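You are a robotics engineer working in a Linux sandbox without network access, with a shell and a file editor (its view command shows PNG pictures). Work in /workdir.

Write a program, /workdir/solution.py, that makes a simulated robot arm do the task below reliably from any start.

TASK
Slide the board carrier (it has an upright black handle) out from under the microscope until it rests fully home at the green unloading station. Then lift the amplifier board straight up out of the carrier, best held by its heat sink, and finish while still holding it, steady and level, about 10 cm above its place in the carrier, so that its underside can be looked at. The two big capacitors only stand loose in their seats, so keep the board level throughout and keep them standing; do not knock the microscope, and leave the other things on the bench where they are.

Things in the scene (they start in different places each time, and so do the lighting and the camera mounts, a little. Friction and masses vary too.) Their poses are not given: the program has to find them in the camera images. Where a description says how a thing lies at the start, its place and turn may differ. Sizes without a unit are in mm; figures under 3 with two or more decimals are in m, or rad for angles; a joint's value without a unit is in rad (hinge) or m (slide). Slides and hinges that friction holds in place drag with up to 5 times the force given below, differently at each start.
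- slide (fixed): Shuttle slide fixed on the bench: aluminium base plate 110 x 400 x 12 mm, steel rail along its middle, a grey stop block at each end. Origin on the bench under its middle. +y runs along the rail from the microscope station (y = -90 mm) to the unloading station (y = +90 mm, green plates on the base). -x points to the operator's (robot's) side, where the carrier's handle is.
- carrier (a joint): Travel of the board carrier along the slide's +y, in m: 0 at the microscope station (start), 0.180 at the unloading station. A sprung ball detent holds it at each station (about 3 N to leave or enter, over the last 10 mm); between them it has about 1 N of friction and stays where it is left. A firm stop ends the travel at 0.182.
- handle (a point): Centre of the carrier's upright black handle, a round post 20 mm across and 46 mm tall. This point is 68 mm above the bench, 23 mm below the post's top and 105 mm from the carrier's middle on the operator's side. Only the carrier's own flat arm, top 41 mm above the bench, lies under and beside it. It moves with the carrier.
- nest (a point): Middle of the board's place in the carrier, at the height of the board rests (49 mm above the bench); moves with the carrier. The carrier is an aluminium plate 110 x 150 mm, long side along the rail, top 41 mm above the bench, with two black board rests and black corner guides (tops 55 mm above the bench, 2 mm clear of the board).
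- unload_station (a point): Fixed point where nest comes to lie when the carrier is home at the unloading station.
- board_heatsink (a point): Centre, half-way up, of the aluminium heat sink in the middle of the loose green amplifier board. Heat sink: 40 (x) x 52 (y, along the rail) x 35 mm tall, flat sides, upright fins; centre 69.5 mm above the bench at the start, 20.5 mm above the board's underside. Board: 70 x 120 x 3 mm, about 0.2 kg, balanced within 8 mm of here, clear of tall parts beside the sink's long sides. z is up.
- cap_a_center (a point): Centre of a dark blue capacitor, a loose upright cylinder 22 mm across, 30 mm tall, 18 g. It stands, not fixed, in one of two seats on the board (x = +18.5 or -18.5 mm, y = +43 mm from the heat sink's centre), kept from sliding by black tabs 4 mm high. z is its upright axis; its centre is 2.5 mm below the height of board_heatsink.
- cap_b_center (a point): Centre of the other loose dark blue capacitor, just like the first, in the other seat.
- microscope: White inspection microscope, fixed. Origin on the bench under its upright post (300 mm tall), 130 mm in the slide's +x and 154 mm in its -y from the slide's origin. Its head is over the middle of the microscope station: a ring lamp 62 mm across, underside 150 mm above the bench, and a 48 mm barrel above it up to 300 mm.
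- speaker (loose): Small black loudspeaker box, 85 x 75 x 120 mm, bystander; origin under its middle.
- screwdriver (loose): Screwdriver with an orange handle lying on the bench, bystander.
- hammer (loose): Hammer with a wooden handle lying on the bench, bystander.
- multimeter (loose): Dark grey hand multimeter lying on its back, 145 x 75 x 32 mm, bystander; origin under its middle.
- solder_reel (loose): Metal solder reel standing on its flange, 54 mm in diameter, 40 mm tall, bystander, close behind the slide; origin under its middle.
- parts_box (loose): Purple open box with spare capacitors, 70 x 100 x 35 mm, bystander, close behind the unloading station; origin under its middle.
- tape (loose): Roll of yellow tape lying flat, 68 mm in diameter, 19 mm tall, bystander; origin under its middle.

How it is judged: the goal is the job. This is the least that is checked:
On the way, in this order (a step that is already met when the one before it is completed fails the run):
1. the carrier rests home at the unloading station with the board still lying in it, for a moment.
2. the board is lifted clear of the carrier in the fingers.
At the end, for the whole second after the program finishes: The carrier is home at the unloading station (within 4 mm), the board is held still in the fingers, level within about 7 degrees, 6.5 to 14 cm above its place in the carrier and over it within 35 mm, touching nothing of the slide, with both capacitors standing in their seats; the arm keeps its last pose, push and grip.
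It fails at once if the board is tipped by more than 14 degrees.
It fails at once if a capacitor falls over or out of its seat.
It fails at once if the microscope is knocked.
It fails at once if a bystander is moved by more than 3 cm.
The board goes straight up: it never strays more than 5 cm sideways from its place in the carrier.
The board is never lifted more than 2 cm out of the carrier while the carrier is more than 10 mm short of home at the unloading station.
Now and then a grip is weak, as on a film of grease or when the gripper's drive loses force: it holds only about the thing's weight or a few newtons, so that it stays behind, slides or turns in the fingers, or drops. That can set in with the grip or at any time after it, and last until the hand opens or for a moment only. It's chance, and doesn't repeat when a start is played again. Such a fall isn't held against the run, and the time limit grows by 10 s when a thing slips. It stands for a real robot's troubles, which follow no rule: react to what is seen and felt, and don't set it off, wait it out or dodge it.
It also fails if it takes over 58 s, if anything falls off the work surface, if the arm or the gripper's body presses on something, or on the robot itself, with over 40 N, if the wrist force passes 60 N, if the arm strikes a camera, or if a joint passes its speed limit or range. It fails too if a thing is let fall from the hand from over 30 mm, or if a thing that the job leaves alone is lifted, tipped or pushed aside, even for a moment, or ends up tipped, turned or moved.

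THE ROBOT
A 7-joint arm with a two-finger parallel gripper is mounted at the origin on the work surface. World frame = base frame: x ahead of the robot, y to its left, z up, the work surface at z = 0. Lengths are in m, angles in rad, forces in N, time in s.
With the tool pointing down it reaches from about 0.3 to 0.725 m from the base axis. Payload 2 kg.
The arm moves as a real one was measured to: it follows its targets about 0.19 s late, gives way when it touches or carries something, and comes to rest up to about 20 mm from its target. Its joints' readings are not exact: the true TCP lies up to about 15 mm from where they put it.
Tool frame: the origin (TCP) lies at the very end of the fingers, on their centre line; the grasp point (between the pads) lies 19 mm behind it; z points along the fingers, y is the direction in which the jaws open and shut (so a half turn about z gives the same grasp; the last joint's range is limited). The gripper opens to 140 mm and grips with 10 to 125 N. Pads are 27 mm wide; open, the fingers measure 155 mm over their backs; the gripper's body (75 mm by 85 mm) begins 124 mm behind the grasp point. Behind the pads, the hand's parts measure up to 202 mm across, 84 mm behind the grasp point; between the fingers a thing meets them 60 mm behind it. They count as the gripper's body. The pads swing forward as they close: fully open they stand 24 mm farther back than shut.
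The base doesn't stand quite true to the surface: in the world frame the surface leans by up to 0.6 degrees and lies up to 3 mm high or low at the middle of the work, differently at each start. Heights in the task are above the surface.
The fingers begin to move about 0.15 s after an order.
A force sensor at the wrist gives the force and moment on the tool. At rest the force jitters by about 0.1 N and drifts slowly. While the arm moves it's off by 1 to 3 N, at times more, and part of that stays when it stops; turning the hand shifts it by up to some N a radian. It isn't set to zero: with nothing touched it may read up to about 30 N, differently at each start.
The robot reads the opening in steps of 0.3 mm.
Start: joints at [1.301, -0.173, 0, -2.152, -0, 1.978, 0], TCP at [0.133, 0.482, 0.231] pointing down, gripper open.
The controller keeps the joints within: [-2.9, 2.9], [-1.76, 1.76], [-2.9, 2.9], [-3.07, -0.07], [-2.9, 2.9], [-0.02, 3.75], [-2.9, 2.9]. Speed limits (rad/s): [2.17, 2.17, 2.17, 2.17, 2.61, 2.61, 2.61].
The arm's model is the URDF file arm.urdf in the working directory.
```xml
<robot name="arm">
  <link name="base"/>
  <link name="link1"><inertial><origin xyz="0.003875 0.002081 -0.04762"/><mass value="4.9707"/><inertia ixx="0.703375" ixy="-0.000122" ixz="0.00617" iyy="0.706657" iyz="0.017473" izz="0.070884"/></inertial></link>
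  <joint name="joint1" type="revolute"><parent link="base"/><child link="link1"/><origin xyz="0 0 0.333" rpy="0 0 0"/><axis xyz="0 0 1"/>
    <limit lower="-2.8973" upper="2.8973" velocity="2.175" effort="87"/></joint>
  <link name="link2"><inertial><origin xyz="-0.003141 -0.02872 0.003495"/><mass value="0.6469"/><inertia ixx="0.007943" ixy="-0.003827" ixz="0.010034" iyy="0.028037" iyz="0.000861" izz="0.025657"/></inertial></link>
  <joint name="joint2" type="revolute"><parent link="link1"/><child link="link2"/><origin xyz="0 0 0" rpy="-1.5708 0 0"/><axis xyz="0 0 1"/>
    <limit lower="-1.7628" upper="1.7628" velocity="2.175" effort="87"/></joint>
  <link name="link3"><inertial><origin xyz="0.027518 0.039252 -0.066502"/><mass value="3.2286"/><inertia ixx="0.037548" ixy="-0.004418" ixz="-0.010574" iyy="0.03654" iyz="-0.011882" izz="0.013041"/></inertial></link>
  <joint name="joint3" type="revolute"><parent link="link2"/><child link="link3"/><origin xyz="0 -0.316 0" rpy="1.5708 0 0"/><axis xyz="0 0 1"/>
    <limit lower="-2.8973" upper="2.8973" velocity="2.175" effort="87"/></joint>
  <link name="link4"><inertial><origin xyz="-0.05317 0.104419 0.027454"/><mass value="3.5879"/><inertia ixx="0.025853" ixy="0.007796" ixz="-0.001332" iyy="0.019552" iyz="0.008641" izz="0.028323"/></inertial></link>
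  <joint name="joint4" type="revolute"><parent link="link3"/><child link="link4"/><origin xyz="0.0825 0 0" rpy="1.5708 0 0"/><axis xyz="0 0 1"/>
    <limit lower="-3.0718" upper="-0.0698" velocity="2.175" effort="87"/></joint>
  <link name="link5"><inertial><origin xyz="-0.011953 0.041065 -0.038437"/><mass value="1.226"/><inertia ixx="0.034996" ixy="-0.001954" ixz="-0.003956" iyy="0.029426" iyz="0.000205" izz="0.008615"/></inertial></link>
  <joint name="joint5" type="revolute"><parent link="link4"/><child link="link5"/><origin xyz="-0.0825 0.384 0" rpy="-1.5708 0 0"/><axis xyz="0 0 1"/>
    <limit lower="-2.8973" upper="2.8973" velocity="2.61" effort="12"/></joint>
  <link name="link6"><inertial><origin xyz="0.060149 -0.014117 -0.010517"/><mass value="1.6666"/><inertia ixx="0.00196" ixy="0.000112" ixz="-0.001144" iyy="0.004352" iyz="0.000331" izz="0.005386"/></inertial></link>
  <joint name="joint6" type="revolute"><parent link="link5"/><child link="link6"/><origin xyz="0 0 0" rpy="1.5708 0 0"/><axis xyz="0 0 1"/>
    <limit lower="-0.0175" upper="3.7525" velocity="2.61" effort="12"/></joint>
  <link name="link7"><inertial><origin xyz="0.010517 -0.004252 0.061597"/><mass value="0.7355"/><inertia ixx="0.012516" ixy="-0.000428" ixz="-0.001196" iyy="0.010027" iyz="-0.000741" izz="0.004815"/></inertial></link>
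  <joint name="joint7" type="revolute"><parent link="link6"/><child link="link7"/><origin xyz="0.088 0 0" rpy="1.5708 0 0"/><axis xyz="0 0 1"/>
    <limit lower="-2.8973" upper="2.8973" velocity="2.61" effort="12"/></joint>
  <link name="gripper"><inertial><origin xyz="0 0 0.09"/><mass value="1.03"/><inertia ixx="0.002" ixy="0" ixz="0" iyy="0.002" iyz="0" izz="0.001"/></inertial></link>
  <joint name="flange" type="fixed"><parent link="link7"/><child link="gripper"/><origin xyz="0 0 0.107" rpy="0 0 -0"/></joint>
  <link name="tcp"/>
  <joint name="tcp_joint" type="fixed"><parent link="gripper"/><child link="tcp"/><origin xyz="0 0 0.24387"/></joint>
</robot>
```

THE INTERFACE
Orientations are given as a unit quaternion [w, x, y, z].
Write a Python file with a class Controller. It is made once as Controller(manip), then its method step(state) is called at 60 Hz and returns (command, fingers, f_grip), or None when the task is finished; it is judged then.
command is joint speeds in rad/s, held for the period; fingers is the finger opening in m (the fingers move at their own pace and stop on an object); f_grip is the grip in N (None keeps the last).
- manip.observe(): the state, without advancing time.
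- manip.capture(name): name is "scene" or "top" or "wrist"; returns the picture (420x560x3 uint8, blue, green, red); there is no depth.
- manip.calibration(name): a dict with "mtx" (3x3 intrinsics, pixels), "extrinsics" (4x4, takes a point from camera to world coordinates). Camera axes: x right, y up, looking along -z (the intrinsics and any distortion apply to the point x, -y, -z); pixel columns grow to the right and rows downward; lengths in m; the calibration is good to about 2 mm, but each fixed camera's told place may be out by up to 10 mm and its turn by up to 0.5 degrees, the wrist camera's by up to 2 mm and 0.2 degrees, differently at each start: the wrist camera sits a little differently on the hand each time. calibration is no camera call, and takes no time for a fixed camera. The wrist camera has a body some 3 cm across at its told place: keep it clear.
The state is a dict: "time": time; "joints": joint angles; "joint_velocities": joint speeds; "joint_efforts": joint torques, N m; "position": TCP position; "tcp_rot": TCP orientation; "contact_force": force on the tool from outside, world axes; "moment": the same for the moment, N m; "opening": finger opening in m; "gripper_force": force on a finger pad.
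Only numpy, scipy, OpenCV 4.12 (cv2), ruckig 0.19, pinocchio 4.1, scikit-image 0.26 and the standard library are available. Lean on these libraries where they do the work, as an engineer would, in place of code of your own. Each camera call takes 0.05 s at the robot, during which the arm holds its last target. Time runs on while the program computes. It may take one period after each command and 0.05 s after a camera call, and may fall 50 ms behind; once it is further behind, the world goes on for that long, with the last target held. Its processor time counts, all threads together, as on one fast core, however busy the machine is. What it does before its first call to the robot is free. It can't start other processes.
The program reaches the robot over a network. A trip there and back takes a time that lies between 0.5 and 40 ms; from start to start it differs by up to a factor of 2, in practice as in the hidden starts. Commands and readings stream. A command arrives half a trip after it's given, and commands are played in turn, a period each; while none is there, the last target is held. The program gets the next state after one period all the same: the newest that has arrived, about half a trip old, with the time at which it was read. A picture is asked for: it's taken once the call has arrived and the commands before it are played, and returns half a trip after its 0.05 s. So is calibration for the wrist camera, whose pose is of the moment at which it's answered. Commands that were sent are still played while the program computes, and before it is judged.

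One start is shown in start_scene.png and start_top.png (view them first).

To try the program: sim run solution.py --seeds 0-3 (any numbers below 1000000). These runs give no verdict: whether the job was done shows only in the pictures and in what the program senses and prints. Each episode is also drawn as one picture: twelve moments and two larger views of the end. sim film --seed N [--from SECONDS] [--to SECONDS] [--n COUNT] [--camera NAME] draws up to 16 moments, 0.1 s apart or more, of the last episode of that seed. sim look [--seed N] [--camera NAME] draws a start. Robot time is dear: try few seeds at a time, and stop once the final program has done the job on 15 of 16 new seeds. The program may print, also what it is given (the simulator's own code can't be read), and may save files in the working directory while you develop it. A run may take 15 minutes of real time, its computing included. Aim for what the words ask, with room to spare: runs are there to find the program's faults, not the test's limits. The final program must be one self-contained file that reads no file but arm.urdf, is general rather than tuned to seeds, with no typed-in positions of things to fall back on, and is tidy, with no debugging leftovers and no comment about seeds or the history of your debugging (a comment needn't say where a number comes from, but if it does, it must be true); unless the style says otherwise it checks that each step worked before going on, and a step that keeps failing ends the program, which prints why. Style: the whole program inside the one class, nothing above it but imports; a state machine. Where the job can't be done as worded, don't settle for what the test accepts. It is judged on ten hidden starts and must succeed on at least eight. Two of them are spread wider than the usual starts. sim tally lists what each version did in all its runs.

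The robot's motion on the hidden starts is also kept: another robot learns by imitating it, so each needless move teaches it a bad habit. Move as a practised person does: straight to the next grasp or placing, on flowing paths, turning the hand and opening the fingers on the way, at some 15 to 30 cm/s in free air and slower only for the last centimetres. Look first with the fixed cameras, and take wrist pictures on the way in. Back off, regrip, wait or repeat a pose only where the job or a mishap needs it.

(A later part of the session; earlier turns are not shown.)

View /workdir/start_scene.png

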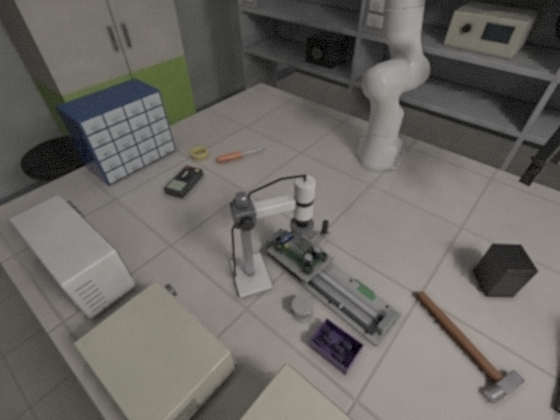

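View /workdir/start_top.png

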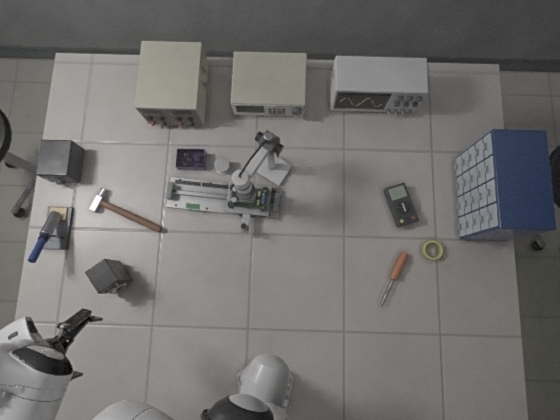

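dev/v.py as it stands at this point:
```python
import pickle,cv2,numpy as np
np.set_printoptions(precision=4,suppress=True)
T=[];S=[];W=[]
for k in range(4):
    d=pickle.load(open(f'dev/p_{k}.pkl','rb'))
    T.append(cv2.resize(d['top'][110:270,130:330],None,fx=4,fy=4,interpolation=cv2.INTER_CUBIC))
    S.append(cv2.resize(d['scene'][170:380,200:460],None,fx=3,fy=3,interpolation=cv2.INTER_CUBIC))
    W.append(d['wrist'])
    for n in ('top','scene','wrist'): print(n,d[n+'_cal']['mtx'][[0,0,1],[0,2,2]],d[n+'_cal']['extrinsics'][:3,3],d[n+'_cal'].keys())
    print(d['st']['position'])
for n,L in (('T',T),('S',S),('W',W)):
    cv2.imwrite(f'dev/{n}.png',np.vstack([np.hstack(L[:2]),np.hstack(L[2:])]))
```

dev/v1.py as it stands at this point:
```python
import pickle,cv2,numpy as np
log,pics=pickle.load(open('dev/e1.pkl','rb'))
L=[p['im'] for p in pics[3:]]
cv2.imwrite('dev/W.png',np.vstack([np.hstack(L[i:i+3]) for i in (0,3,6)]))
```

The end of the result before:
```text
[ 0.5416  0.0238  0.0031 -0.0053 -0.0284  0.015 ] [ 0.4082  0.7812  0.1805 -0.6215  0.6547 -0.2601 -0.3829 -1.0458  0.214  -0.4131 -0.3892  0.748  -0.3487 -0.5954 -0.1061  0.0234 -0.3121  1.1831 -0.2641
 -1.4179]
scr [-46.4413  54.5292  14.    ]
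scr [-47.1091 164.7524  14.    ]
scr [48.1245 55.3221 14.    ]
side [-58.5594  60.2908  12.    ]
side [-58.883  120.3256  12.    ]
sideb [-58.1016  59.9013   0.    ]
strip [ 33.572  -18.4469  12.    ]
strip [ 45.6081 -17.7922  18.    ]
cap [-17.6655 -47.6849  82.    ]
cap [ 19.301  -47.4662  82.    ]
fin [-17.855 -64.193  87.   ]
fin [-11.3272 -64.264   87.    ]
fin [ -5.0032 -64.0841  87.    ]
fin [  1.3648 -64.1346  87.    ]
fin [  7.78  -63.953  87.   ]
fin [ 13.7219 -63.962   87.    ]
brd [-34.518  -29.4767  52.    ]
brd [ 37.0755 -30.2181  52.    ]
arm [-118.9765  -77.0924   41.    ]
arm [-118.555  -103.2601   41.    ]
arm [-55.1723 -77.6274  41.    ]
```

```bash
cd /workdir; cat > solution.py <<'E'
import cv2
import numpy as np
import pinocchio as pin
import ruckig
from scipy.spatial.transform import Rotation


class Controller:
    """Slides the carrier home by its handle, then lifts the board by its heat sink.

    A state machine: each state is a method that runs once a period and returns the next
    state, or None to stay. Hand poses are 6-vectors (x, y, z, lean about x, lean about y,
    yaw); the hand's path is a sum of overlapping jerk-limited strokes.
    """

    DT = 1 / 60
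    ATTEMPTS = 4

    # Layout, in the slide's frame.
    HANDLE_X = -0.105
    START_Y = -0.090
    HOME = 0.180
    STOP = 0.182
    NEST_Z = 0.049
    HANDLE_WIDTH = 0.020
    SINK_WIDTH = 0.040

    # Fingertip heights above the bench, openings and forces.
    CRUISE_Z = 0.200
    HOVER_Z = 0.130
    CLEAR_Z = 0.092
    HANDLE_Z = 0.057
    SINK_Z = 0.059
    LIFT = 0.100
    OPEN = 0.072
    HANDLE_GRIP = 40.0
    SINK_GRIP = 60.0

    # The arm's servo: a joint impedance plus a Cartesian one at the flange.
    JOINT_STIFFNESS = np.diag([40.0, 30, 50, 25, 35, 25, 10])
    JOINT_DAMPING = np.diag([4.0, 6, 5, 5, 3, 2, 1])
    HAND_STIFFNESS = np.diag([400.0, 400, 400, 15, 15, 15])
    HAND_DAMPING = np.diag([37.0, 37, 37, 2, 2, 2])
    JOINT_FRICTION = np.array([0.8, 1.0, 0.0, 0.85, 0.3, 0.55, 0.35])
    SERVO_DELAY = 0.10
    PICTURE_DELAY = 0.02

    # Picture channels in which an outline's inside stands out.
    BRIGHT, DARK, GREEN = range(3)

    def __init__(self, manip):
        self.model = pin.buildModelFromUrdf("arm.urdf")
        self.data = self.model.createData()
        self.tcp = self.model.getFrameId("tcp")
        self.flange = self.model.getFrameId("gripper")
        self.build_outlines()

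        self.manip = manip
        self.obs = manip.observe()
        self.wrist = manip.calibration("wrist")
        self.hand_eye = np.linalg.inv(self.hand_frame(self.obs["joints"])) @ self.wrist["extrinsics"]

        self.target = np.array(self.obs["joints"])
        self.q_ref = self.target.copy()
        self.v_ref = np.zeros(7)
        self.friction = np.zeros(7)
        self.trim = np.zeros(7)
        self.history = [(self.obs["time"], self.q_ref)]
        self.goal = self.hand_pose(self.hand_frame(self.q_ref))
        self.ref = self.goal.copy()
        self.strokes = []
        self.clock = 0.0
        self.push = np.zeros(3)
        self.in_contact = False
        self.force = np.array(self.obs["contact_force"])
        self.force_zero = self.force.copy()
        self.fingers = self.obs["opening"]
        self.grip = self.HANDLE_GRIP

        self.slide = None
        self.travel = 0.0
        self.setbacks = {}
        self.state = self.locate
        self.entered = 0.0

    def step(self, state):
        self.obs = state
        self.force += 0.3 * (state["contact_force"] - self.force)
        following = self.state()
        if following is not None:
            self.state, self.entered = following, self.clock
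        elif self.elapsed() > 10.0:
            self.state = self.give_up(f"stuck in {self.state.__name__}")
        if self.state == self.finished:
            return None
        return self.servo(), self.fingers, self.grip

    # ------------------------------------------------------------------ states

    def locate(self):
        """Find the slide with a fixed camera and set off for the handle."""
        for camera in ("top", "scene"):
            self.slide = self.find_slide(camera)
            if self.slide is not None:
                self.steer(self.handle_pose(self.CRUISE_Z, aside=0.02), 0.30)
                return self.approach_handle
        return self.setback("the slide is not seen", self.locate)

    def approach_handle(self):
        if self.remaining() < 0.20:
            self.look_at_slide(reach=45)
            self.fingers = self.OPEN
            self.steer(self.handle_pose(self.HOVER_Z), 0.12)
            return self.aim_at_handle

    def aim_at_handle(self):
        if self.remaining() < 0.012:
            if not self.look_at_slide(reach=20):
                return self.setback("the handle is not seen", self.aim_at_handle)
            self.steer(self.handle_pose(self.HANDLE_Z), 0.12)
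            return self.descend_to_handle

    def descend_to_handle(self):
        if self.arrived(0.003):
            self.force_zero = self.force.copy()
            self.fingers, self.grip = 0.0, self.HANDLE_GRIP
            self.in_contact = True
            return self.grip_handle

    def grip_handle(self):
        if self.holding(self.HANDLE_WIDTH):
            self.hand_offset = self.travel - self.hand_on_slide()[1]
            self.drag = 0.0
            self.steer(self.goal + self.along_rail(self.STOP - self.travel), 0.15, 0.35)
            return self.slide_carrier

    def slide_carrier(self):
        self.travel = self.hand_on_slide()[1] + self.hand_offset
        resistance = self.resistance()
        self.push = 0.7 * np.clip(resistance, 0, 20) * self.slide[:3, 1]
        if self.travel < self.HOME - 0.02:
            self.drag = max(self.drag, resistance)
        if self.remaining() < 0.004:
            self.steer(self.goal + self.along_rail(0.04), 0.03)
            return self.seat_carrier

    def seat_carrier(self):
        self.travel = self.hand_on_slide()[1] + self.hand_offset
        if self.resistance() > self.drag + 5.0 and self.elapsed() > 0.3:
            self.halt()
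            self.push = np.zeros(3)
            self.fingers = self.OPEN
            self.travel = self.HOME
            return self.release_handle

    def release_handle(self):
        if self.obs["opening"] > self.HANDLE_WIDTH + 0.01:
            self.in_contact = False
            self.steer(self.handle_pose(self.HOVER_Z), 0.18)
            return self.clear_handle

    def clear_handle(self):
        if self.ref[2] > self.slide[2, 3] + self.CLEAR_Z:
            self.board = self.nest_frame()
            self.steer(self.sink_pose(self.HOVER_Z), 0.18)
            return self.aim_at_board

    def aim_at_board(self):
        if self.remaining() < 0.010:
            self.wrist_view()
            self.steer(self.sink_pose(0.095), 0.10)
            return self.tmp1

    def tmp1(self):
        if self.elapsed() > 1.2:
            self.wrist_view()
            self.steer(self.sink_pose(0.066), 0.10)
            return self.tmp2

    def tmp2(self):
        if self.elapsed() > 1.2:
            self.wrist_view()
            self.fingers, self.grip = 0.0, self.SINK_GRIP
            return self.tmp3

    def tmp3(self):
        if self.elapsed() > 0.8:
            self.wrist_view()
            self.steer(self.sink_pose(0.166), 0.12)
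            return self.tmp4

    def tmp4(self):
        if self.elapsed() > 1.8:
            self.wrist_view()
            return self.finished

    def finished(self):
        """The final state: step() ends the program on reaching it."""

    def setback(self, reason, retry):
        """Go on with the state `retry`, unless the same thing has gone wrong too often."""
        self.setbacks[reason] = self.setbacks.get(reason, 0) + 1
        if self.setbacks[reason] >= self.ATTEMPTS:
            return self.give_up(reason)
        print(f"{self.obs['time']:.1f} s: {reason}, trying again")
        return retry

    def give_up(self, reason):
        print(f"{self.obs['time']:.1f} s: giving up, {reason}")
        return self.finished

    # ------------------------------------------------------------------ poses and senses

    def elapsed(self):
        return self.clock - self.entered

    def remaining(self):
        """How far the planned path still has to go; a radian counts as 10 cm."""
        return self.stroke_length(self.goal - self.ref)

    def arrived(self, tolerance):
        return self.remaining() < tolerance and np.linalg.norm(self.obs["position"] - self.goal[:3]) < tolerance

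    def holding(self, width):
        return abs(self.obs["opening"] - width) < 0.004 and self.obs["gripper_force"] > 0.5 * self.grip

    def resistance(self):
        """The force with which the carrier resists going towards the unloading station."""
        return (self.force_zero - self.force) @ self.slide[:3, 1]

    def hand_on_slide(self):
        return self.slide[:3, :3].T @ (self.obs["position"] - self.slide[:3, 3])

    def along_rail(self, distance):
        return np.r_[distance * self.slide[:3, 1], 0, 0, 0]

    def nest_frame(self):
        return self.slide @ self.shift(0, self.START_Y + self.travel, self.NEST_Z)

    def handle_pose(self, height, aside=0.0):
        """Jaws along the rail, wrist camera on the side away from the microscope."""
        place = self.slide @ [self.HANDLE_X - aside, self.START_Y + self.travel, height, 1]
        return np.r_[place[:3], 0, 0, self.yaw(self.slide)]

    def sink_pose(self, height):
        """Jaws across the rail, wrist camera on the side away from the microscope."""
        place = self.board @ [0, 0, height - self.NEST_Z, 1]
        return np.r_[place[:3], 0, 0, self.yaw(self.board) - np.pi / 2]

    @staticmethod
    def yaw(frame):
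        return np.arctan2(frame[1, 0], frame[0, 0])

    @staticmethod
    def shift(x, y, z):
        frame = np.eye(4)
        frame[:3, 3] = x, y, z
        return frame

    def hand_frame(self, joints):
        pin.framesForwardKinematics(self.model, self.data, np.asarray(joints))
        return self.data.oMf[self.tcp].homogeneous

    @staticmethod
    def hand_pose(frame):
        return np.r_[frame[:3, 3], Rotation.from_matrix(frame[:3, :3] * [1, -1, -1]).as_euler("XYZ")]

    # ------------------------------------------------------------------ motion

    @staticmethod
    def stroke_length(delta):
        return max(np.linalg.norm(delta[:3]), 0.1 * np.linalg.norm(delta[3:]))

    def steer(self, goal, speed, acceleration=0.6):
        """Move the path's end to `goal` by a stroke that blends with those under way."""
        delta = goal - self.goal
        length = self.stroke_length(delta)
        if length < 1e-5:
            return
        limits = ruckig.InputParameter(1)
        limits.target_position = [length]
        limits.max_velocity, limits.max_acceleration = [speed], [acceleration]
        limits.max_jerk = [5 * acceleration]
        profile = ruckig.Trajectory(1)
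        ruckig.Ruckig(1).calculate(limits, profile)
        self.strokes.append((self.clock, profile, delta / length, length))
        self.goal = goal.copy()

    def halt(self):
        self.strokes = []
        self.goal = self.ref.copy()

    def advance_path(self):
        self.clock += self.DT
        self.strokes = [s for s in self.strokes if self.clock - s[0] < s[1].duration]
        self.ref = self.goal.copy()
        for began, profile, direction, length in self.strokes:
            self.ref -= direction * (length - profile.at_time(self.clock - began)[0][0])

    def jacobian(self, joints, frame):
        return pin.computeFrameJacobian(self.model, self.data, joints, frame, pin.LOCAL_WORLD_ALIGNED)

    def inverse_kinematics(self, pose, joints):
        """Joints for a pose close to that of `joints`; the elbow's swivel (joint 3) stays put."""
        wanted = Rotation.from_euler("XYZ", pose[3:]).as_matrix() * [1, -1, -1]
        for _ in range(2):
            frame = self.hand_frame(joints)
            error = np.r_[pose[:3] - frame[:3, 3], pin.log3(wanted @ frame[:3, :3].T)]
            jac = self.jacobian(joints, self.tcp) * [1, 1, 0, 1, 1, 1, 1]
            joints = joints + jac.T @ np.linalg.solve(jac @ jac.T + 1e-5 * np.eye(6), error)
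        return np.clip(joints, self.model.lowerPositionLimit + 0.08, self.model.upperPositionLimit - 0.08)

    def servo(self):
        """Joint speeds that lead the soft, lagging arm along the path."""
        self.advance_path()
        q = self.inverse_kinematics(self.ref, self.q_ref)
        v = (q - self.q_ref) / self.DT
        a = np.clip((v - self.v_ref) / self.DT, -4, 4)
        self.friction += (np.sign(v) - self.friction) * np.minimum(np.abs(q - self.q_ref) / 0.003, 0.3)
        self.q_ref, self.v_ref = q, v

        self.history = self.history[-20:] + [(self.obs["time"] + self.DT, q)]
        times, path = zip(*self.history)
        due = [np.interp(self.obs["time"] - self.SERVO_DELAY + self.DT, times, joint) for joint in np.transpose(path)]
        error = due - self.obs["joints"]
        if not self.in_contact:
            self.trim = np.clip(self.trim + 2.5 * self.DT * np.clip(error, -0.01, 0.01), -0.04, 0.04)

        jac = self.jacobian(q, self.flange)
        stiffness = self.JOINT_STIFFNESS + jac.T @ self.HAND_STIFFNESS @ jac
        damping = self.JOINT_DAMPING + jac.T @ self.HAND_DAMPING @ jac
        torque = damping @ v + pin.crba(self.model, self.data, q) @ a + self.JOINT_FRICTION * self.friction
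        torque += self.jacobian(q, self.tcp)[:3].T @ self.push
        target = q + np.linalg.solve(stiffness, torque) + 0.5 * error + self.trim
        target = np.clip(target, self.model.lowerPositionLimit + 0.03, self.model.upperPositionLimit - 0.03)

        command = (target - self.target) / self.DT
        command /= max(1.0, np.max(np.abs(command) / (0.85 * self.model.velocityLimit)))
        self.target = self.target + command * self.DT
        return command

    # ------------------------------------------------------------------ vision

    def build_outlines(self):
        """Outlines are rows of (point, direction to the inside, channel), written here in mm."""

        def edge(start, end, inside, channel, count):
            points = np.linspace(start, end, count + 2)[1:-1] / 1000
            return np.c_[points, np.tile([*inside, 0, channel], (count, 1))]

        def rectangle(x0, x1, y0, y1, z, channel, across, along):
            return np.vstack([edge((x0, y0, z), (x0, y1, z), (1, 0), channel, along),
                              edge((x1, y0, z), (x1, y1, z), (-1, 0), channel, along),
                              edge((x0, y0, z), (x1, y0, z), (0, 1), channel, across),
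                              edge((x0, y1, z), (x1, y1, z), (0, -1), channel, across)])

        def disc(x, y, z, radius, channel, count, arc=(0, 360)):
            angle = np.radians(np.linspace(*arc, 2 * count + 1)[1::2])
            out = np.c_[np.cos(angle), np.sin(angle), 0 * angle]
            return np.c_[([x, y, z] + radius * out) / 1000, -out, np.full(count, channel)]

        self.plate_centre = np.array([-0.044, 0.105, 0.0125])
        self.base_outline = np.vstack([
            rectangle(-53, -35, 80, 130, 12.5, self.GREEN, 5, 10),
            edge((-58, 60, 0), (-58, 120, 0), (1, 0), self.GREEN, 8),
            disc(-47, 55, 14, 4, self.DARK, 8),
            disc(-47, 165, 14, 4, self.DARK, 8),
            edge((33.5, 0, 12), (33.5, 170, 12), (1, 0), self.DARK, 12),
            edge((45.5, 0, 18), (45.5, 170, 18), (-1, 0), self.DARK, 12)])
        self.handle_outline = disc(-105, 0, 91, 10, self.DARK, 30, (-100, 100))
        self.cap_outlines = [disc(x, 43, 33, 10.3, self.BRIGHT, 20) for x in (-18.5, 18.5)]
        self.pcb_outline = rectangle(-35, 35, -60, 60, 3, self.GREEN, 12, 24)

    def slide_outline(self):
        """The base, and the carrier with the board at its present travel."""
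        carrier, board = self.handle_outline.copy(), np.vstack([self.pcb_outline, *self.cap_outlines])
        carrier[:, 1] += self.START_Y + self.travel
        board[:, 1:3] += self.START_Y + self.travel, self.NEST_Z
        return np.vstack([self.base_outline, carrier, board[::2]])

    @staticmethod
    def make_view(picture, mtx, camera_frame, hidden=None):
        """A picture as contrast channels that depend little on the lighting, with its camera."""
        blue, green, red = cv2.split(cv2.GaussianBlur(picture.astype(np.float32), (0, 0), 0.8) + 12)
        bright = cv2.log((blue + green + red) / 3)
        greenness = 2.5 * (green - np.maximum(blue, red)) / green
        return {"channels": np.stack([bright, -bright, np.maximum(greenness, 0)]),
                "hidden": np.zeros(bright.shape, bool) if hidden is None else hidden,
                "camera": camera_frame,
                "matrix": (mtx * [1, -1, -1]) @ np.linalg.inv(camera_frame)[:3]}

    def wrist_view(self):
        before = self.obs
        picture = self.manip.capture("wrist")
        after = self.manip.observe()
        span = max(after["time"] - before["time"], self.DT)
        share = min(self.PICTURE_DELAY / span, 1.0)
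        hand = self.hand_frame((1 - share) * before["joints"] + share * after["joints"])
        view = self.make_view(picture, self.wrist["mtx"], hand @ self.hand_eye)
        view["hand"] = hand
        for opening in (before["opening"], after["opening"]):
            view["hidden"] |= self.finger_mask(view, opening)
        return view

    def finger_mask(self, view, opening):
        half = opening / 2
        back = 0.024 * (opening / 0.14) ** 2
        pad = (0.015, [(half - 0.002, 0.002 - back), (half + 0.010, 0.002 - back),
                       (half - 0.002, -0.07 - back), (half + 0.016, -0.07 - back)])
        links = (0.021, [(half + 0.002, -0.062 - back), (half + 0.045, -0.062 - back),
                         (0.003, -0.16), (0.07, -0.16)])
        mask = np.zeros(view["hidden"].shape, np.uint8)
        for side in (-1, 1):
            for depth, corners in (pad, links):
                points = np.array([(x, side * y, z) for x in (-depth, depth) for y, z in corners])
                pixels = self.project(view, view["hand"], points)
                cv2.fillConvexPoly(mask, cv2.convexHull(np.int32(pixels)), 1)
        return cv2.dilate(mask, np.ones((7, 7), np.uint8)) > 0

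    @staticmethod
    def project(view, frame, points):
        matrix = view["matrix"] @ frame
        rays = points @ matrix[:, :3].T + matrix[:, 3]
        return rays[:, :2] / rays[:, 2:]

    def project_outline(self, view, frame, outline):
        """Pixels of an outline and the normals there, pointing to its inside."""
        points, inward = outline[:, :3], outline[:, 3:6]
        pixels = self.project(view, frame, points)
        tangents = self.project(view, frame, points + 1e-4 * np.cross(inward, [0, 0, 1])) - pixels
        normals = tangents[:, ::-1] * [1, -1] / np.linalg.norm(tangents, axis=1, keepdims=True)
        side = np.sum(normals * (self.project(view, frame, points + 1e-4 * inward) - pixels), axis=1)
        return pixels, normals * np.sign(side)[:, None]

    @staticmethod
    def sample(view, pixels, channel):
        """Channel values at pixels (n x m x 2), and whether each pixel is in plain view."""
        height, width = view["hidden"].shape
        u = np.clip(pixels[..., 0], 0, width - 1).astype(np.float32)
        v = np.clip(pixels[..., 1], 0, height - 1).astype(np.float32)
        rows = v + np.float32(height * channel[:, None])
        values = cv2.remap(view["channels"].reshape(-1, width), u, rows, cv2.INTER_LINEAR)
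        inside = (u > 0) & (u < width - 1) & (v > 0) & (v < height - 1)
        return values, inside & ~view["hidden"][v.astype(int), u.astype(int)]

    def contrast(self, view, pixels, normals, channel, gap):
        """How much (-1 to 1) the inside of an outline stands out; zero where it is hidden."""
        inner, inner_seen = self.sample(view, pixels + gap * normals, channel)
        outer, outer_seen = self.sample(view, pixels - gap * normals, channel)
        return np.clip((inner - outer) / 0.35, -1, 1) * (inner_seen & outer_seen)

    def search(self, view, frame, outline, reach):
        """Shift a frame horizontally, by up to `reach` pixels, to where its outline shows best."""
        pixels, normals = self.project_outline(view, frame, outline)
        steps = np.linspace(-reach, reach, 2 * min(reach, 15) + 1)
        shifts = np.stack(np.meshgrid(steps, steps), -1).reshape(1, -1, 2)
        gap = max(1.5, steps[1] - steps[0])
        score = self.contrast(view, pixels[:, None] + shifts, normals[:, None], outline[:, 6], gap).sum(0)
        centre = outline[:, :3].mean(0)
        old = frame @ np.r_[centre, 1]
        new = self.back_project(view, self.project(view, frame, centre[None])[0] + shifts[0, score.argmax()], old[2])
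        return self.shift(*(new - old[:3])) @ frame

    @staticmethod
    def back_project(view, pixel, height):
        ray = np.linalg.solve(view["matrix"][:, :3], np.r_[pixel, 1])
        origin = view["camera"][:3, 3]
        return origin + ray * (height - origin[2]) / ray[2]

    def fit(self, view, frame, outline, spread, reaches=(7, 5, 3, 2, 2)):
        """Fit a frame's outline to the picture's edges (robust Gauss-Newton).

        `spread` is how far the frame is expected to move along and about its own axes.
        Returns the frame and, for each outline point, 1 if it lies on an edge, 0 if it
        does not and NaN if it is hidden.
        """
        moved = np.zeros(6)
        points = outline[:, :3]
        for reach in reaches:
            pixels, normals = self.project_outline(view, frame, outline)
            offsets = np.arange(-reach - 1.5, reach + 1.6, 0.5)
            profile, seen = self.sample(view, pixels[:, None] + offsets[:, None] * normals[:, None], outline[:, 6])
            slope = (profile[:, 4:] - profile[:, :-4]) * (seen[:, 4:] & seen[:, :-4])
            offsets = offsets[2:-2]
            peaks = (slope[:, 1:-1] >= slope[:, :-2]) & (slope[:, 1:-1] > slope[:, 2:])
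            merit = peaks * np.minimum(slope[:, 1:-1], 0.5) * np.exp(-0.5 * (offsets[1:-1] / reach) ** 2)
            best = merit.argmax(1) + 1
            left, peak, right = (slope[np.arange(len(best)), best + k] for k in (-1, 0, 1))
            miss = offsets[best] + 0.25 * np.clip((right - left) / np.maximum(2 * peak - left - right, 1e-6), -1, 1)
            strength = np.clip((merit.max(1) - 0.05) / 0.15, 0, 1)

            jac = np.column_stack([np.sum(normals * (self.project(view, frame @ pin.exp6(twist).homogeneous, points)
                                                     - pixels), axis=1) for twist in 1e-5 * np.eye(6)]) / 1e-5
            change = np.zeros(6)
            for _ in range(4):
                weight = strength / (1 + ((miss - jac @ change) / (0.35 * reach)) ** 2) ** 2
                prior = 1 / np.square(spread)
                change = np.linalg.solve(jac.T @ (weight[:, None] * jac) + np.diag(prior),
                                         jac.T @ (weight * miss) - prior * moved)
            frame, moved = frame @ pin.exp6(change).homogeneous, moved + change
        on_edge = (strength > 0.2) & (np.abs(miss - jac @ change) < 1.3)
        return frame, np.where(seen.all(1), on_edge, np.nan)

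    def find_slide(self, camera):
        """Turn the slide's outline about each green spot of a fixed camera's picture."""
        calibration = self.manip.calibration(camera)
        view = self.make_view(self.manip.capture(camera), calibration["mtx"], calibration["extrinsics"])
        outline = self.slide_outline()
        green = view["channels"][self.GREEN] * np.exp(view["channels"][self.BRIGHT])
        spots = cv2.GaussianBlur(green, (0, 0), 2.5) - cv2.GaussianBlur(green, (0, 0), 7)
        best_score, best = -np.inf, None
        for _ in range(3):
            pixel = cv2.minMaxLoc(spots)[3]
            cv2.circle(spots, pixel, 15, 0, -1)
            plate = self.back_project(view, pixel, self.plate_centre[2])
            for yaw in np.radians(np.arange(-75, 76, 1.5)):
                frame = self.shift(*plate) @ pin.exp6(np.r_[0, 0, 0, 0, 0, yaw]).homogeneous @ self.shift(*-self.plate_centre)
                pixels, normals = self.project_outline(view, frame, outline)
                score = self.contrast(view, pixels[:, None], normals[:, None], outline[:, 6], 2.0).mean()
                if score > best_score:
                    best_score, best = score, frame
        frame, on_edge = self.fit(view, best, outline, [0.01, 0.01, 1e-4, 1e-4, 1e-4, 0.05], (3, 2, 2))
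        self.quality = (best_score, np.nanmean(on_edge))
        return frame if best_score > 0.15 else None

    def look_at_slide(self, reach):
        """Correct the slide's pose from a wrist picture; tells whether that worked."""
        view, outline = self.wrist_view(), self.slide_outline()
        frame = self.search(view, self.slide, outline, reach)
        frame, on_edge = self.fit(view, frame, outline, [0.02, 0.02, 0.008, 0.003, 0.003, 0.02])
        self.quality = (np.nansum(on_edge), np.nanmean(on_edge))
        if np.nansum(on_edge) < 30 or np.nanmean(on_edge) < 0.45:
            return False
        self.slide = frame
        return True
E
cat > dev/off.py <<'E'
import sys,os,time;sys.path.insert(0,'/workdir');os.chdir('/workdir')
import pickle,numpy as np,cv2
from solution import Controller
np.set_printoptions(precision=4,suppress=True,linewidth=170)
class M:
    def __init__(s,st,cal): s.st=st;s.cal=cal;s.im={}
    def observe(s): return s.st
    def calibration(s,n): return s.cal[n]
    def capture(s,n): return s.im[n]
def draw(c,im,view,frame,outline,on,s=2):
    o=cv2.resize(cv2.convertScaleAbs(im,alpha=1.3),None,fx=s,fy=s,interpolation=cv2.INTER_CUBIC)
    h=cv2.resize(view['hidden'].astype(np.uint8),None,fx=s,fy=s,interpolation=0)>0;o[h,0]=np.minimum(o[h,0].astype(int)+50,255)
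    for p,k in zip(c.project(view,frame,outline[:,:3]),on):
        if np.isfinite(p).all(): cv2.circle(o,tuple(np.int32(((p+.5)*s-.5)*8)),8,(255,128,0) if np.isnan(k) else (0,255,255) if k else (0,0,255),-1,cv2.LINE_AA,3)
    return o
def spy(c):
    f=c.fit;c.fits=[]
    def fit(view,frame,outline,*a,**k):
        r=f(view,frame,outline,*a,**k);c.fits.append((view,r[0],outline,r[1]));return r
    c.fit=fit
def show(T): 
    from scipy.spatial.transform import Rotation as R
    return np.r_[T[:3,3]*1000,R.from_matrix(T[:3,:3]).as_euler('XYZ',degrees=True)].round(1)
def grid(L,n,fn):
    while len(L)%n: L.append(L[0]*0)
    cv2.imwrite(fn,np.vstack([np.hstack(L[i:i+n]) for i in range(0,len(L),n)]))
E
cat > dev/t1.py <<'E'
from off import *
L=[]
for k in range(4):
    d=pickle.load(open(f'dev/p_{k}.pkl','rb'));m=M(d['st'],{n:d[n+'_cal'] for n in('top','scene','wrist')});m.im=d
    c=Controller(m);spy(c)
    for n in ('scene','top'):
        t=time.process_time();T=c.find_slide(n);print(n,show(c.fits[-1][1]),c.quality,time.process_time()-t)
    L.append(draw(c,d['top'],*c.fits[-1],s=3)[300:900,400:1300])
grid(L,2,'dev/T.png')
log,pics=pickle.load(open('dev/e1.pkl','rb'));L=[]
for p in pics[3:8]:
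    c.slide=T;c.obs=p['st'];m.st=p['o'];m.im={'wrist':p['im']};t=time.process_time();print(c.look_at_slide(45),show(c.fits[-1][1]),c.quality,time.process_time()-t)
    L.append(draw(c,p['im'],*c.fits[-1])[340:])
grid(L,2,'dev/W.png')
E
python dev/t1.py
```

View /workdir/dev/W.png

View /workdir/dev/T.png

```text
scene [536.2 -19.3  -0.    0.   -0.  -16.9] (np.float32(0.56565124), np.float64(0.6097560975609756)) 0.33632504900000026
top [555.7 -16.    0.   -0.   -0.  -17.4] (np.float32(0.73488665), np.float64(0.8048780487804879)) 0.285996817
scene [607.9  37.   -0.   -0.   -0.   16.2] (np.float32(0.5228887), np.float64(0.5792682926829268)) 0.2448051790000001
top [585.4  48.5  -0.   -0.   -0.   15.8] (np.float32(0.6668005), np.float64(0.6829268292682927)) 0.22326521899999996
scene [ 522.  -119.2   -0.     0.     0.   -13.1] (np.float32(0.43764105), np.float64(0.6097560975609756)) 0.17778563799999958
top [ 527.9 -135.9   -0.    -0.    -0.   -15. ] (np.float32(0.7572516), np.float64(0.75)) 0.1741423870000003
scene [531.8  39.1  -0.    0.    0.    3.1] (np.float32(0.49223906), np.float64(0.5853658536585366)) 0.19106059400000008
top [525.   28.3   0.   -0.   -0.    2. ] (np.float32(0.7465179), np.float64(0.7560975609756098)) 0.16689165299999997
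True [542.4  23.5   0.4   0.   -0.    0.9] (np.float64(101.0), np.float64(0.808)) 0.0346807740000008
False [542.5  22.6  -3.2  -0.    0.    1.5] (np.float64(19.0), np.float64(0.7307692307692307)) 0.03257360400000042
True [543.1  24.2  -5.7  -0.   -0.    1.4] (np.float64(31.0), np.float64(0.5)) 0.03482795599999999
True [538.3  21.3  -0.9   0.   -0.    0.2] (np.float64(46.0), np.float64(0.8518518518518519)) 0.03781271700000044
False [538.3  25.7   2.2  -0.    0.    1.7] (np.float64(12.0), np.float64(0.8571428571428571)) 0.037193987000000206
```

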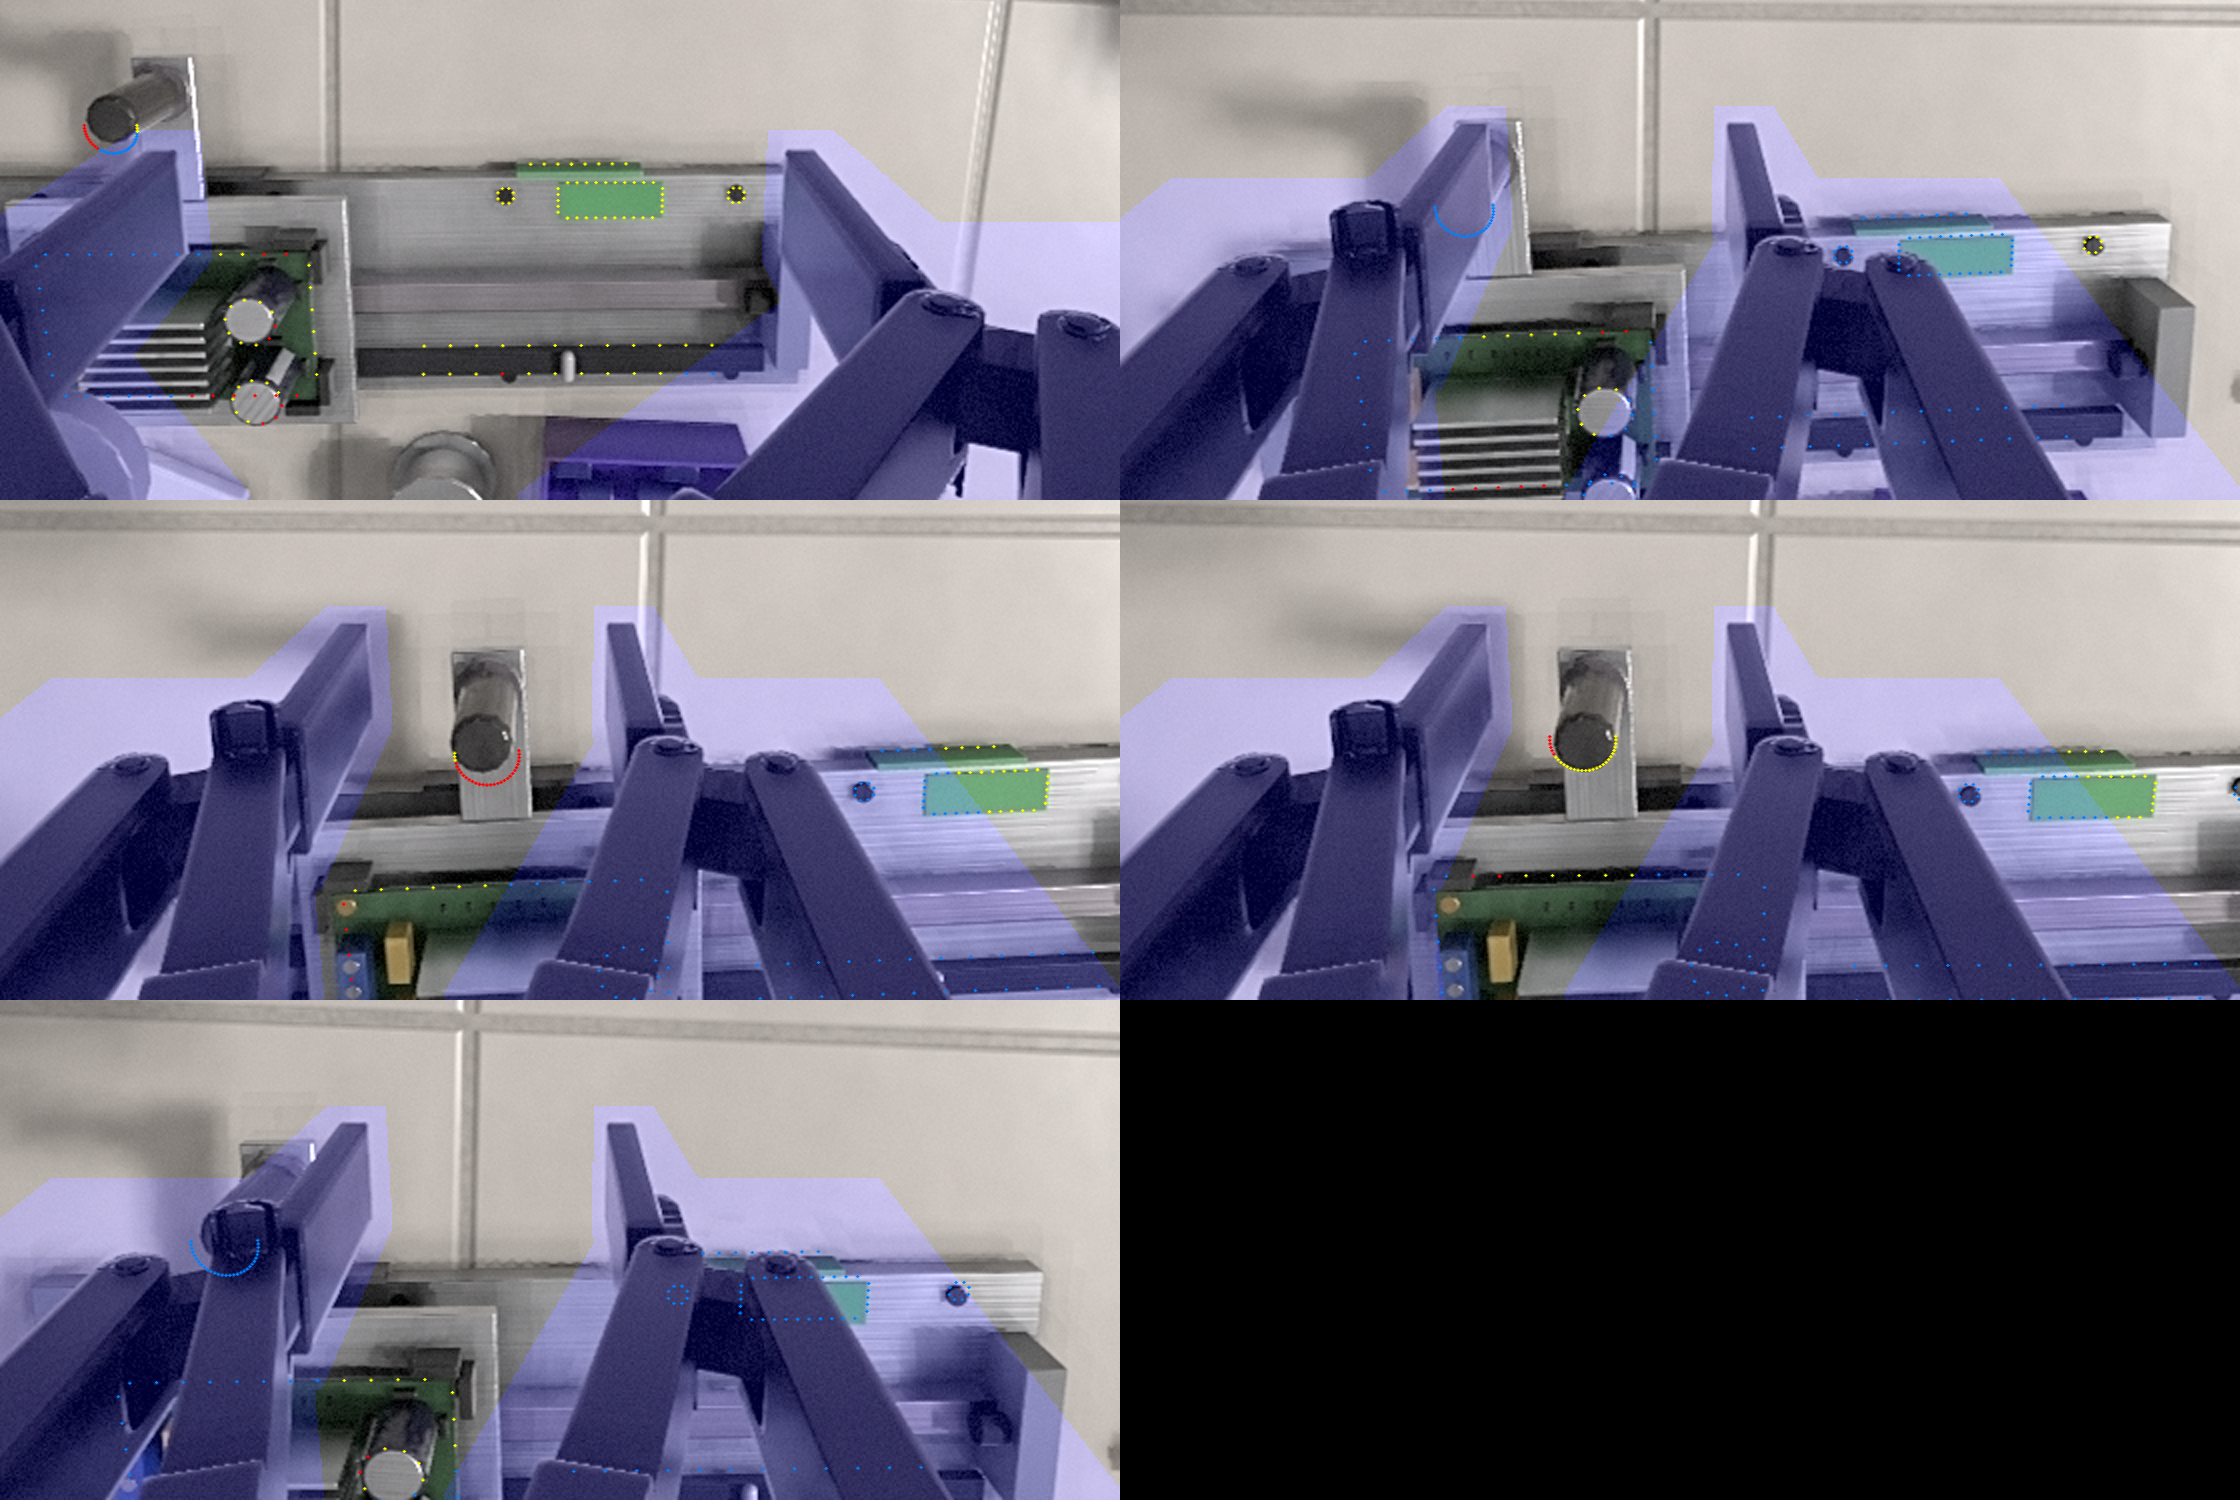

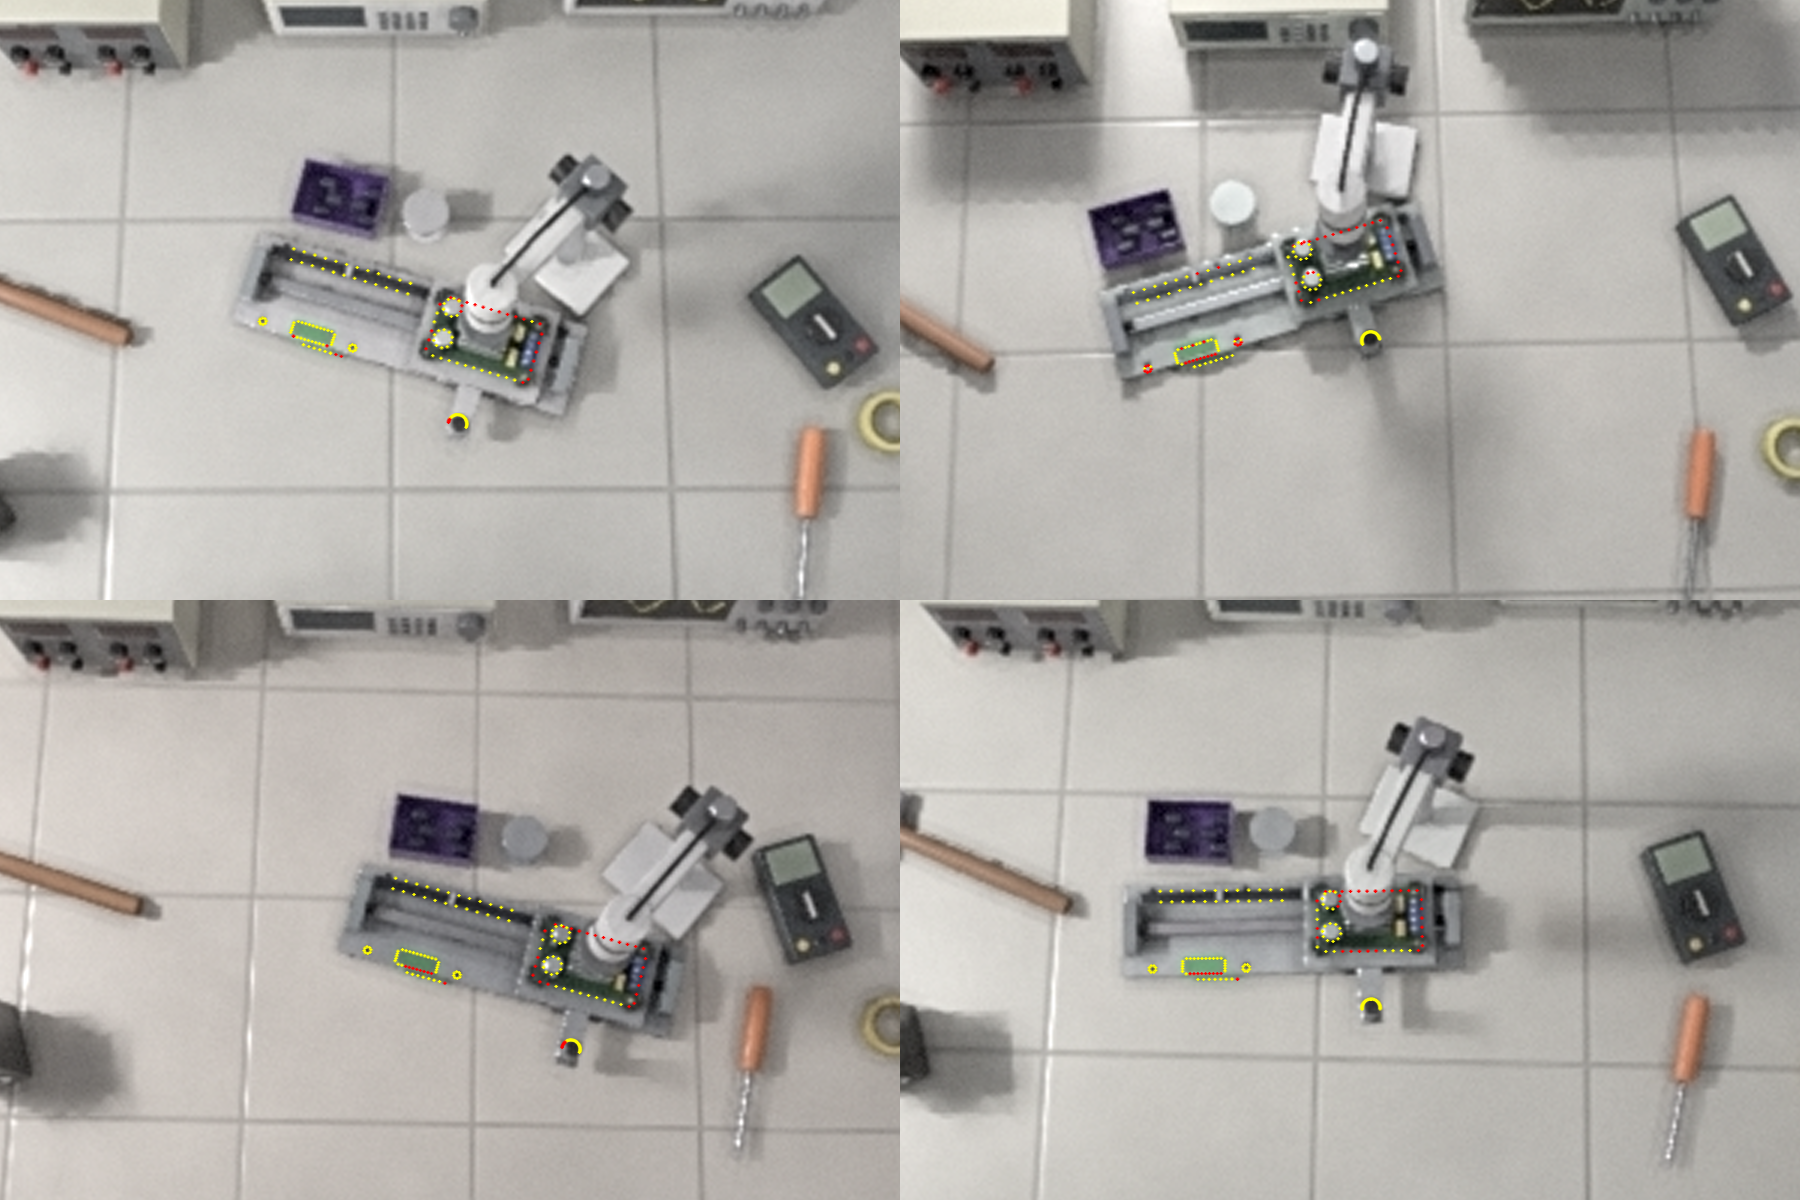

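```bash
cd /workdir; cat > dev/t2.py <<'E'
from off import *
log,pics=pickle.load(open('dev/e1.pkl','rb'))
p=pics[3];m=M(p['o2'],{'wrist':p['cal']});c=Controller(m);E=c.hand_eye;K=p['cal']['mtx']
def bp(u,v,x):
    d=E[:3,:3]@(np.linalg.inv(K)@[u,v,1]*[1,-1,-1]);return ((E[:3,3]+d*(x/1000-E[0,3])/d[0])*1000).round(1)
print('140');
for u in [(87,246,-13.5),(394,245,-13.5),(407,245,-13.5),(477,324,-19),(540,334,-19),(362,419,-19),(485,419,-19)]: print(bp(*u))
print('60')
for u in [(183,232,-13.5),(304,232,-13.5),(317,232,-13.5),(335,297,-19),(390,305,-19),(285,400,-19),(330,410,-19),(470,419,-19),(440,419,-19),(65,305,-19),(122,275,-19)]: print(bp(*u))
print('40')
for u in [(203,231,-13.5),(286,231,-13.5),(298,231,-13.5),(306,293,-19),(358,300,-19),(268,400,-19),(455,419,-19)]: print(bp(*u))
print('0')
for u in [(243,231,-13.5),(256,231,-13.5)]: print(bp(*u))
E
python dev/t2.py
```

```text
140
[-13.5  70.2 -27.6]
[-13.5 -69.9 -26.4]
[-13.5 -75.8 -26.4]
[ -19.   -72.4 -108.3]
[ -19.   -87.1 -113.6]
[ -19.   -33.4 -146. ]
[ -19.  -58. -146.]
60
[-13.5  30.7  -6.8]
[-13.5 -29.8  -6.9]
[-13.5 -36.3  -6.9]
[-19.  -34.7 -91.2]
[-19.  -50.8 -96.7]
[ -19.   -18.1 -140.3]
[ -19.   -27.3 -143.4]
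[ -19.  -55. -146.]
[ -19.  -49. -146.]
[-19.   48.3 -96.7]
[-19.   38.5 -73.6]
40
[-13.5  20.9  -5.2]
[-13.5 -20.8  -5.2]
[-13.5 -26.9  -5.3]
[-19.  -25.7 -88.3]
[-19.  -41.7 -93.3]
[ -19.   -14.5 -140.3]
[ -19.  -52. -146.]
0
[-13.5   0.8  -5.2]
[-13.5  -5.7  -5.2]
```

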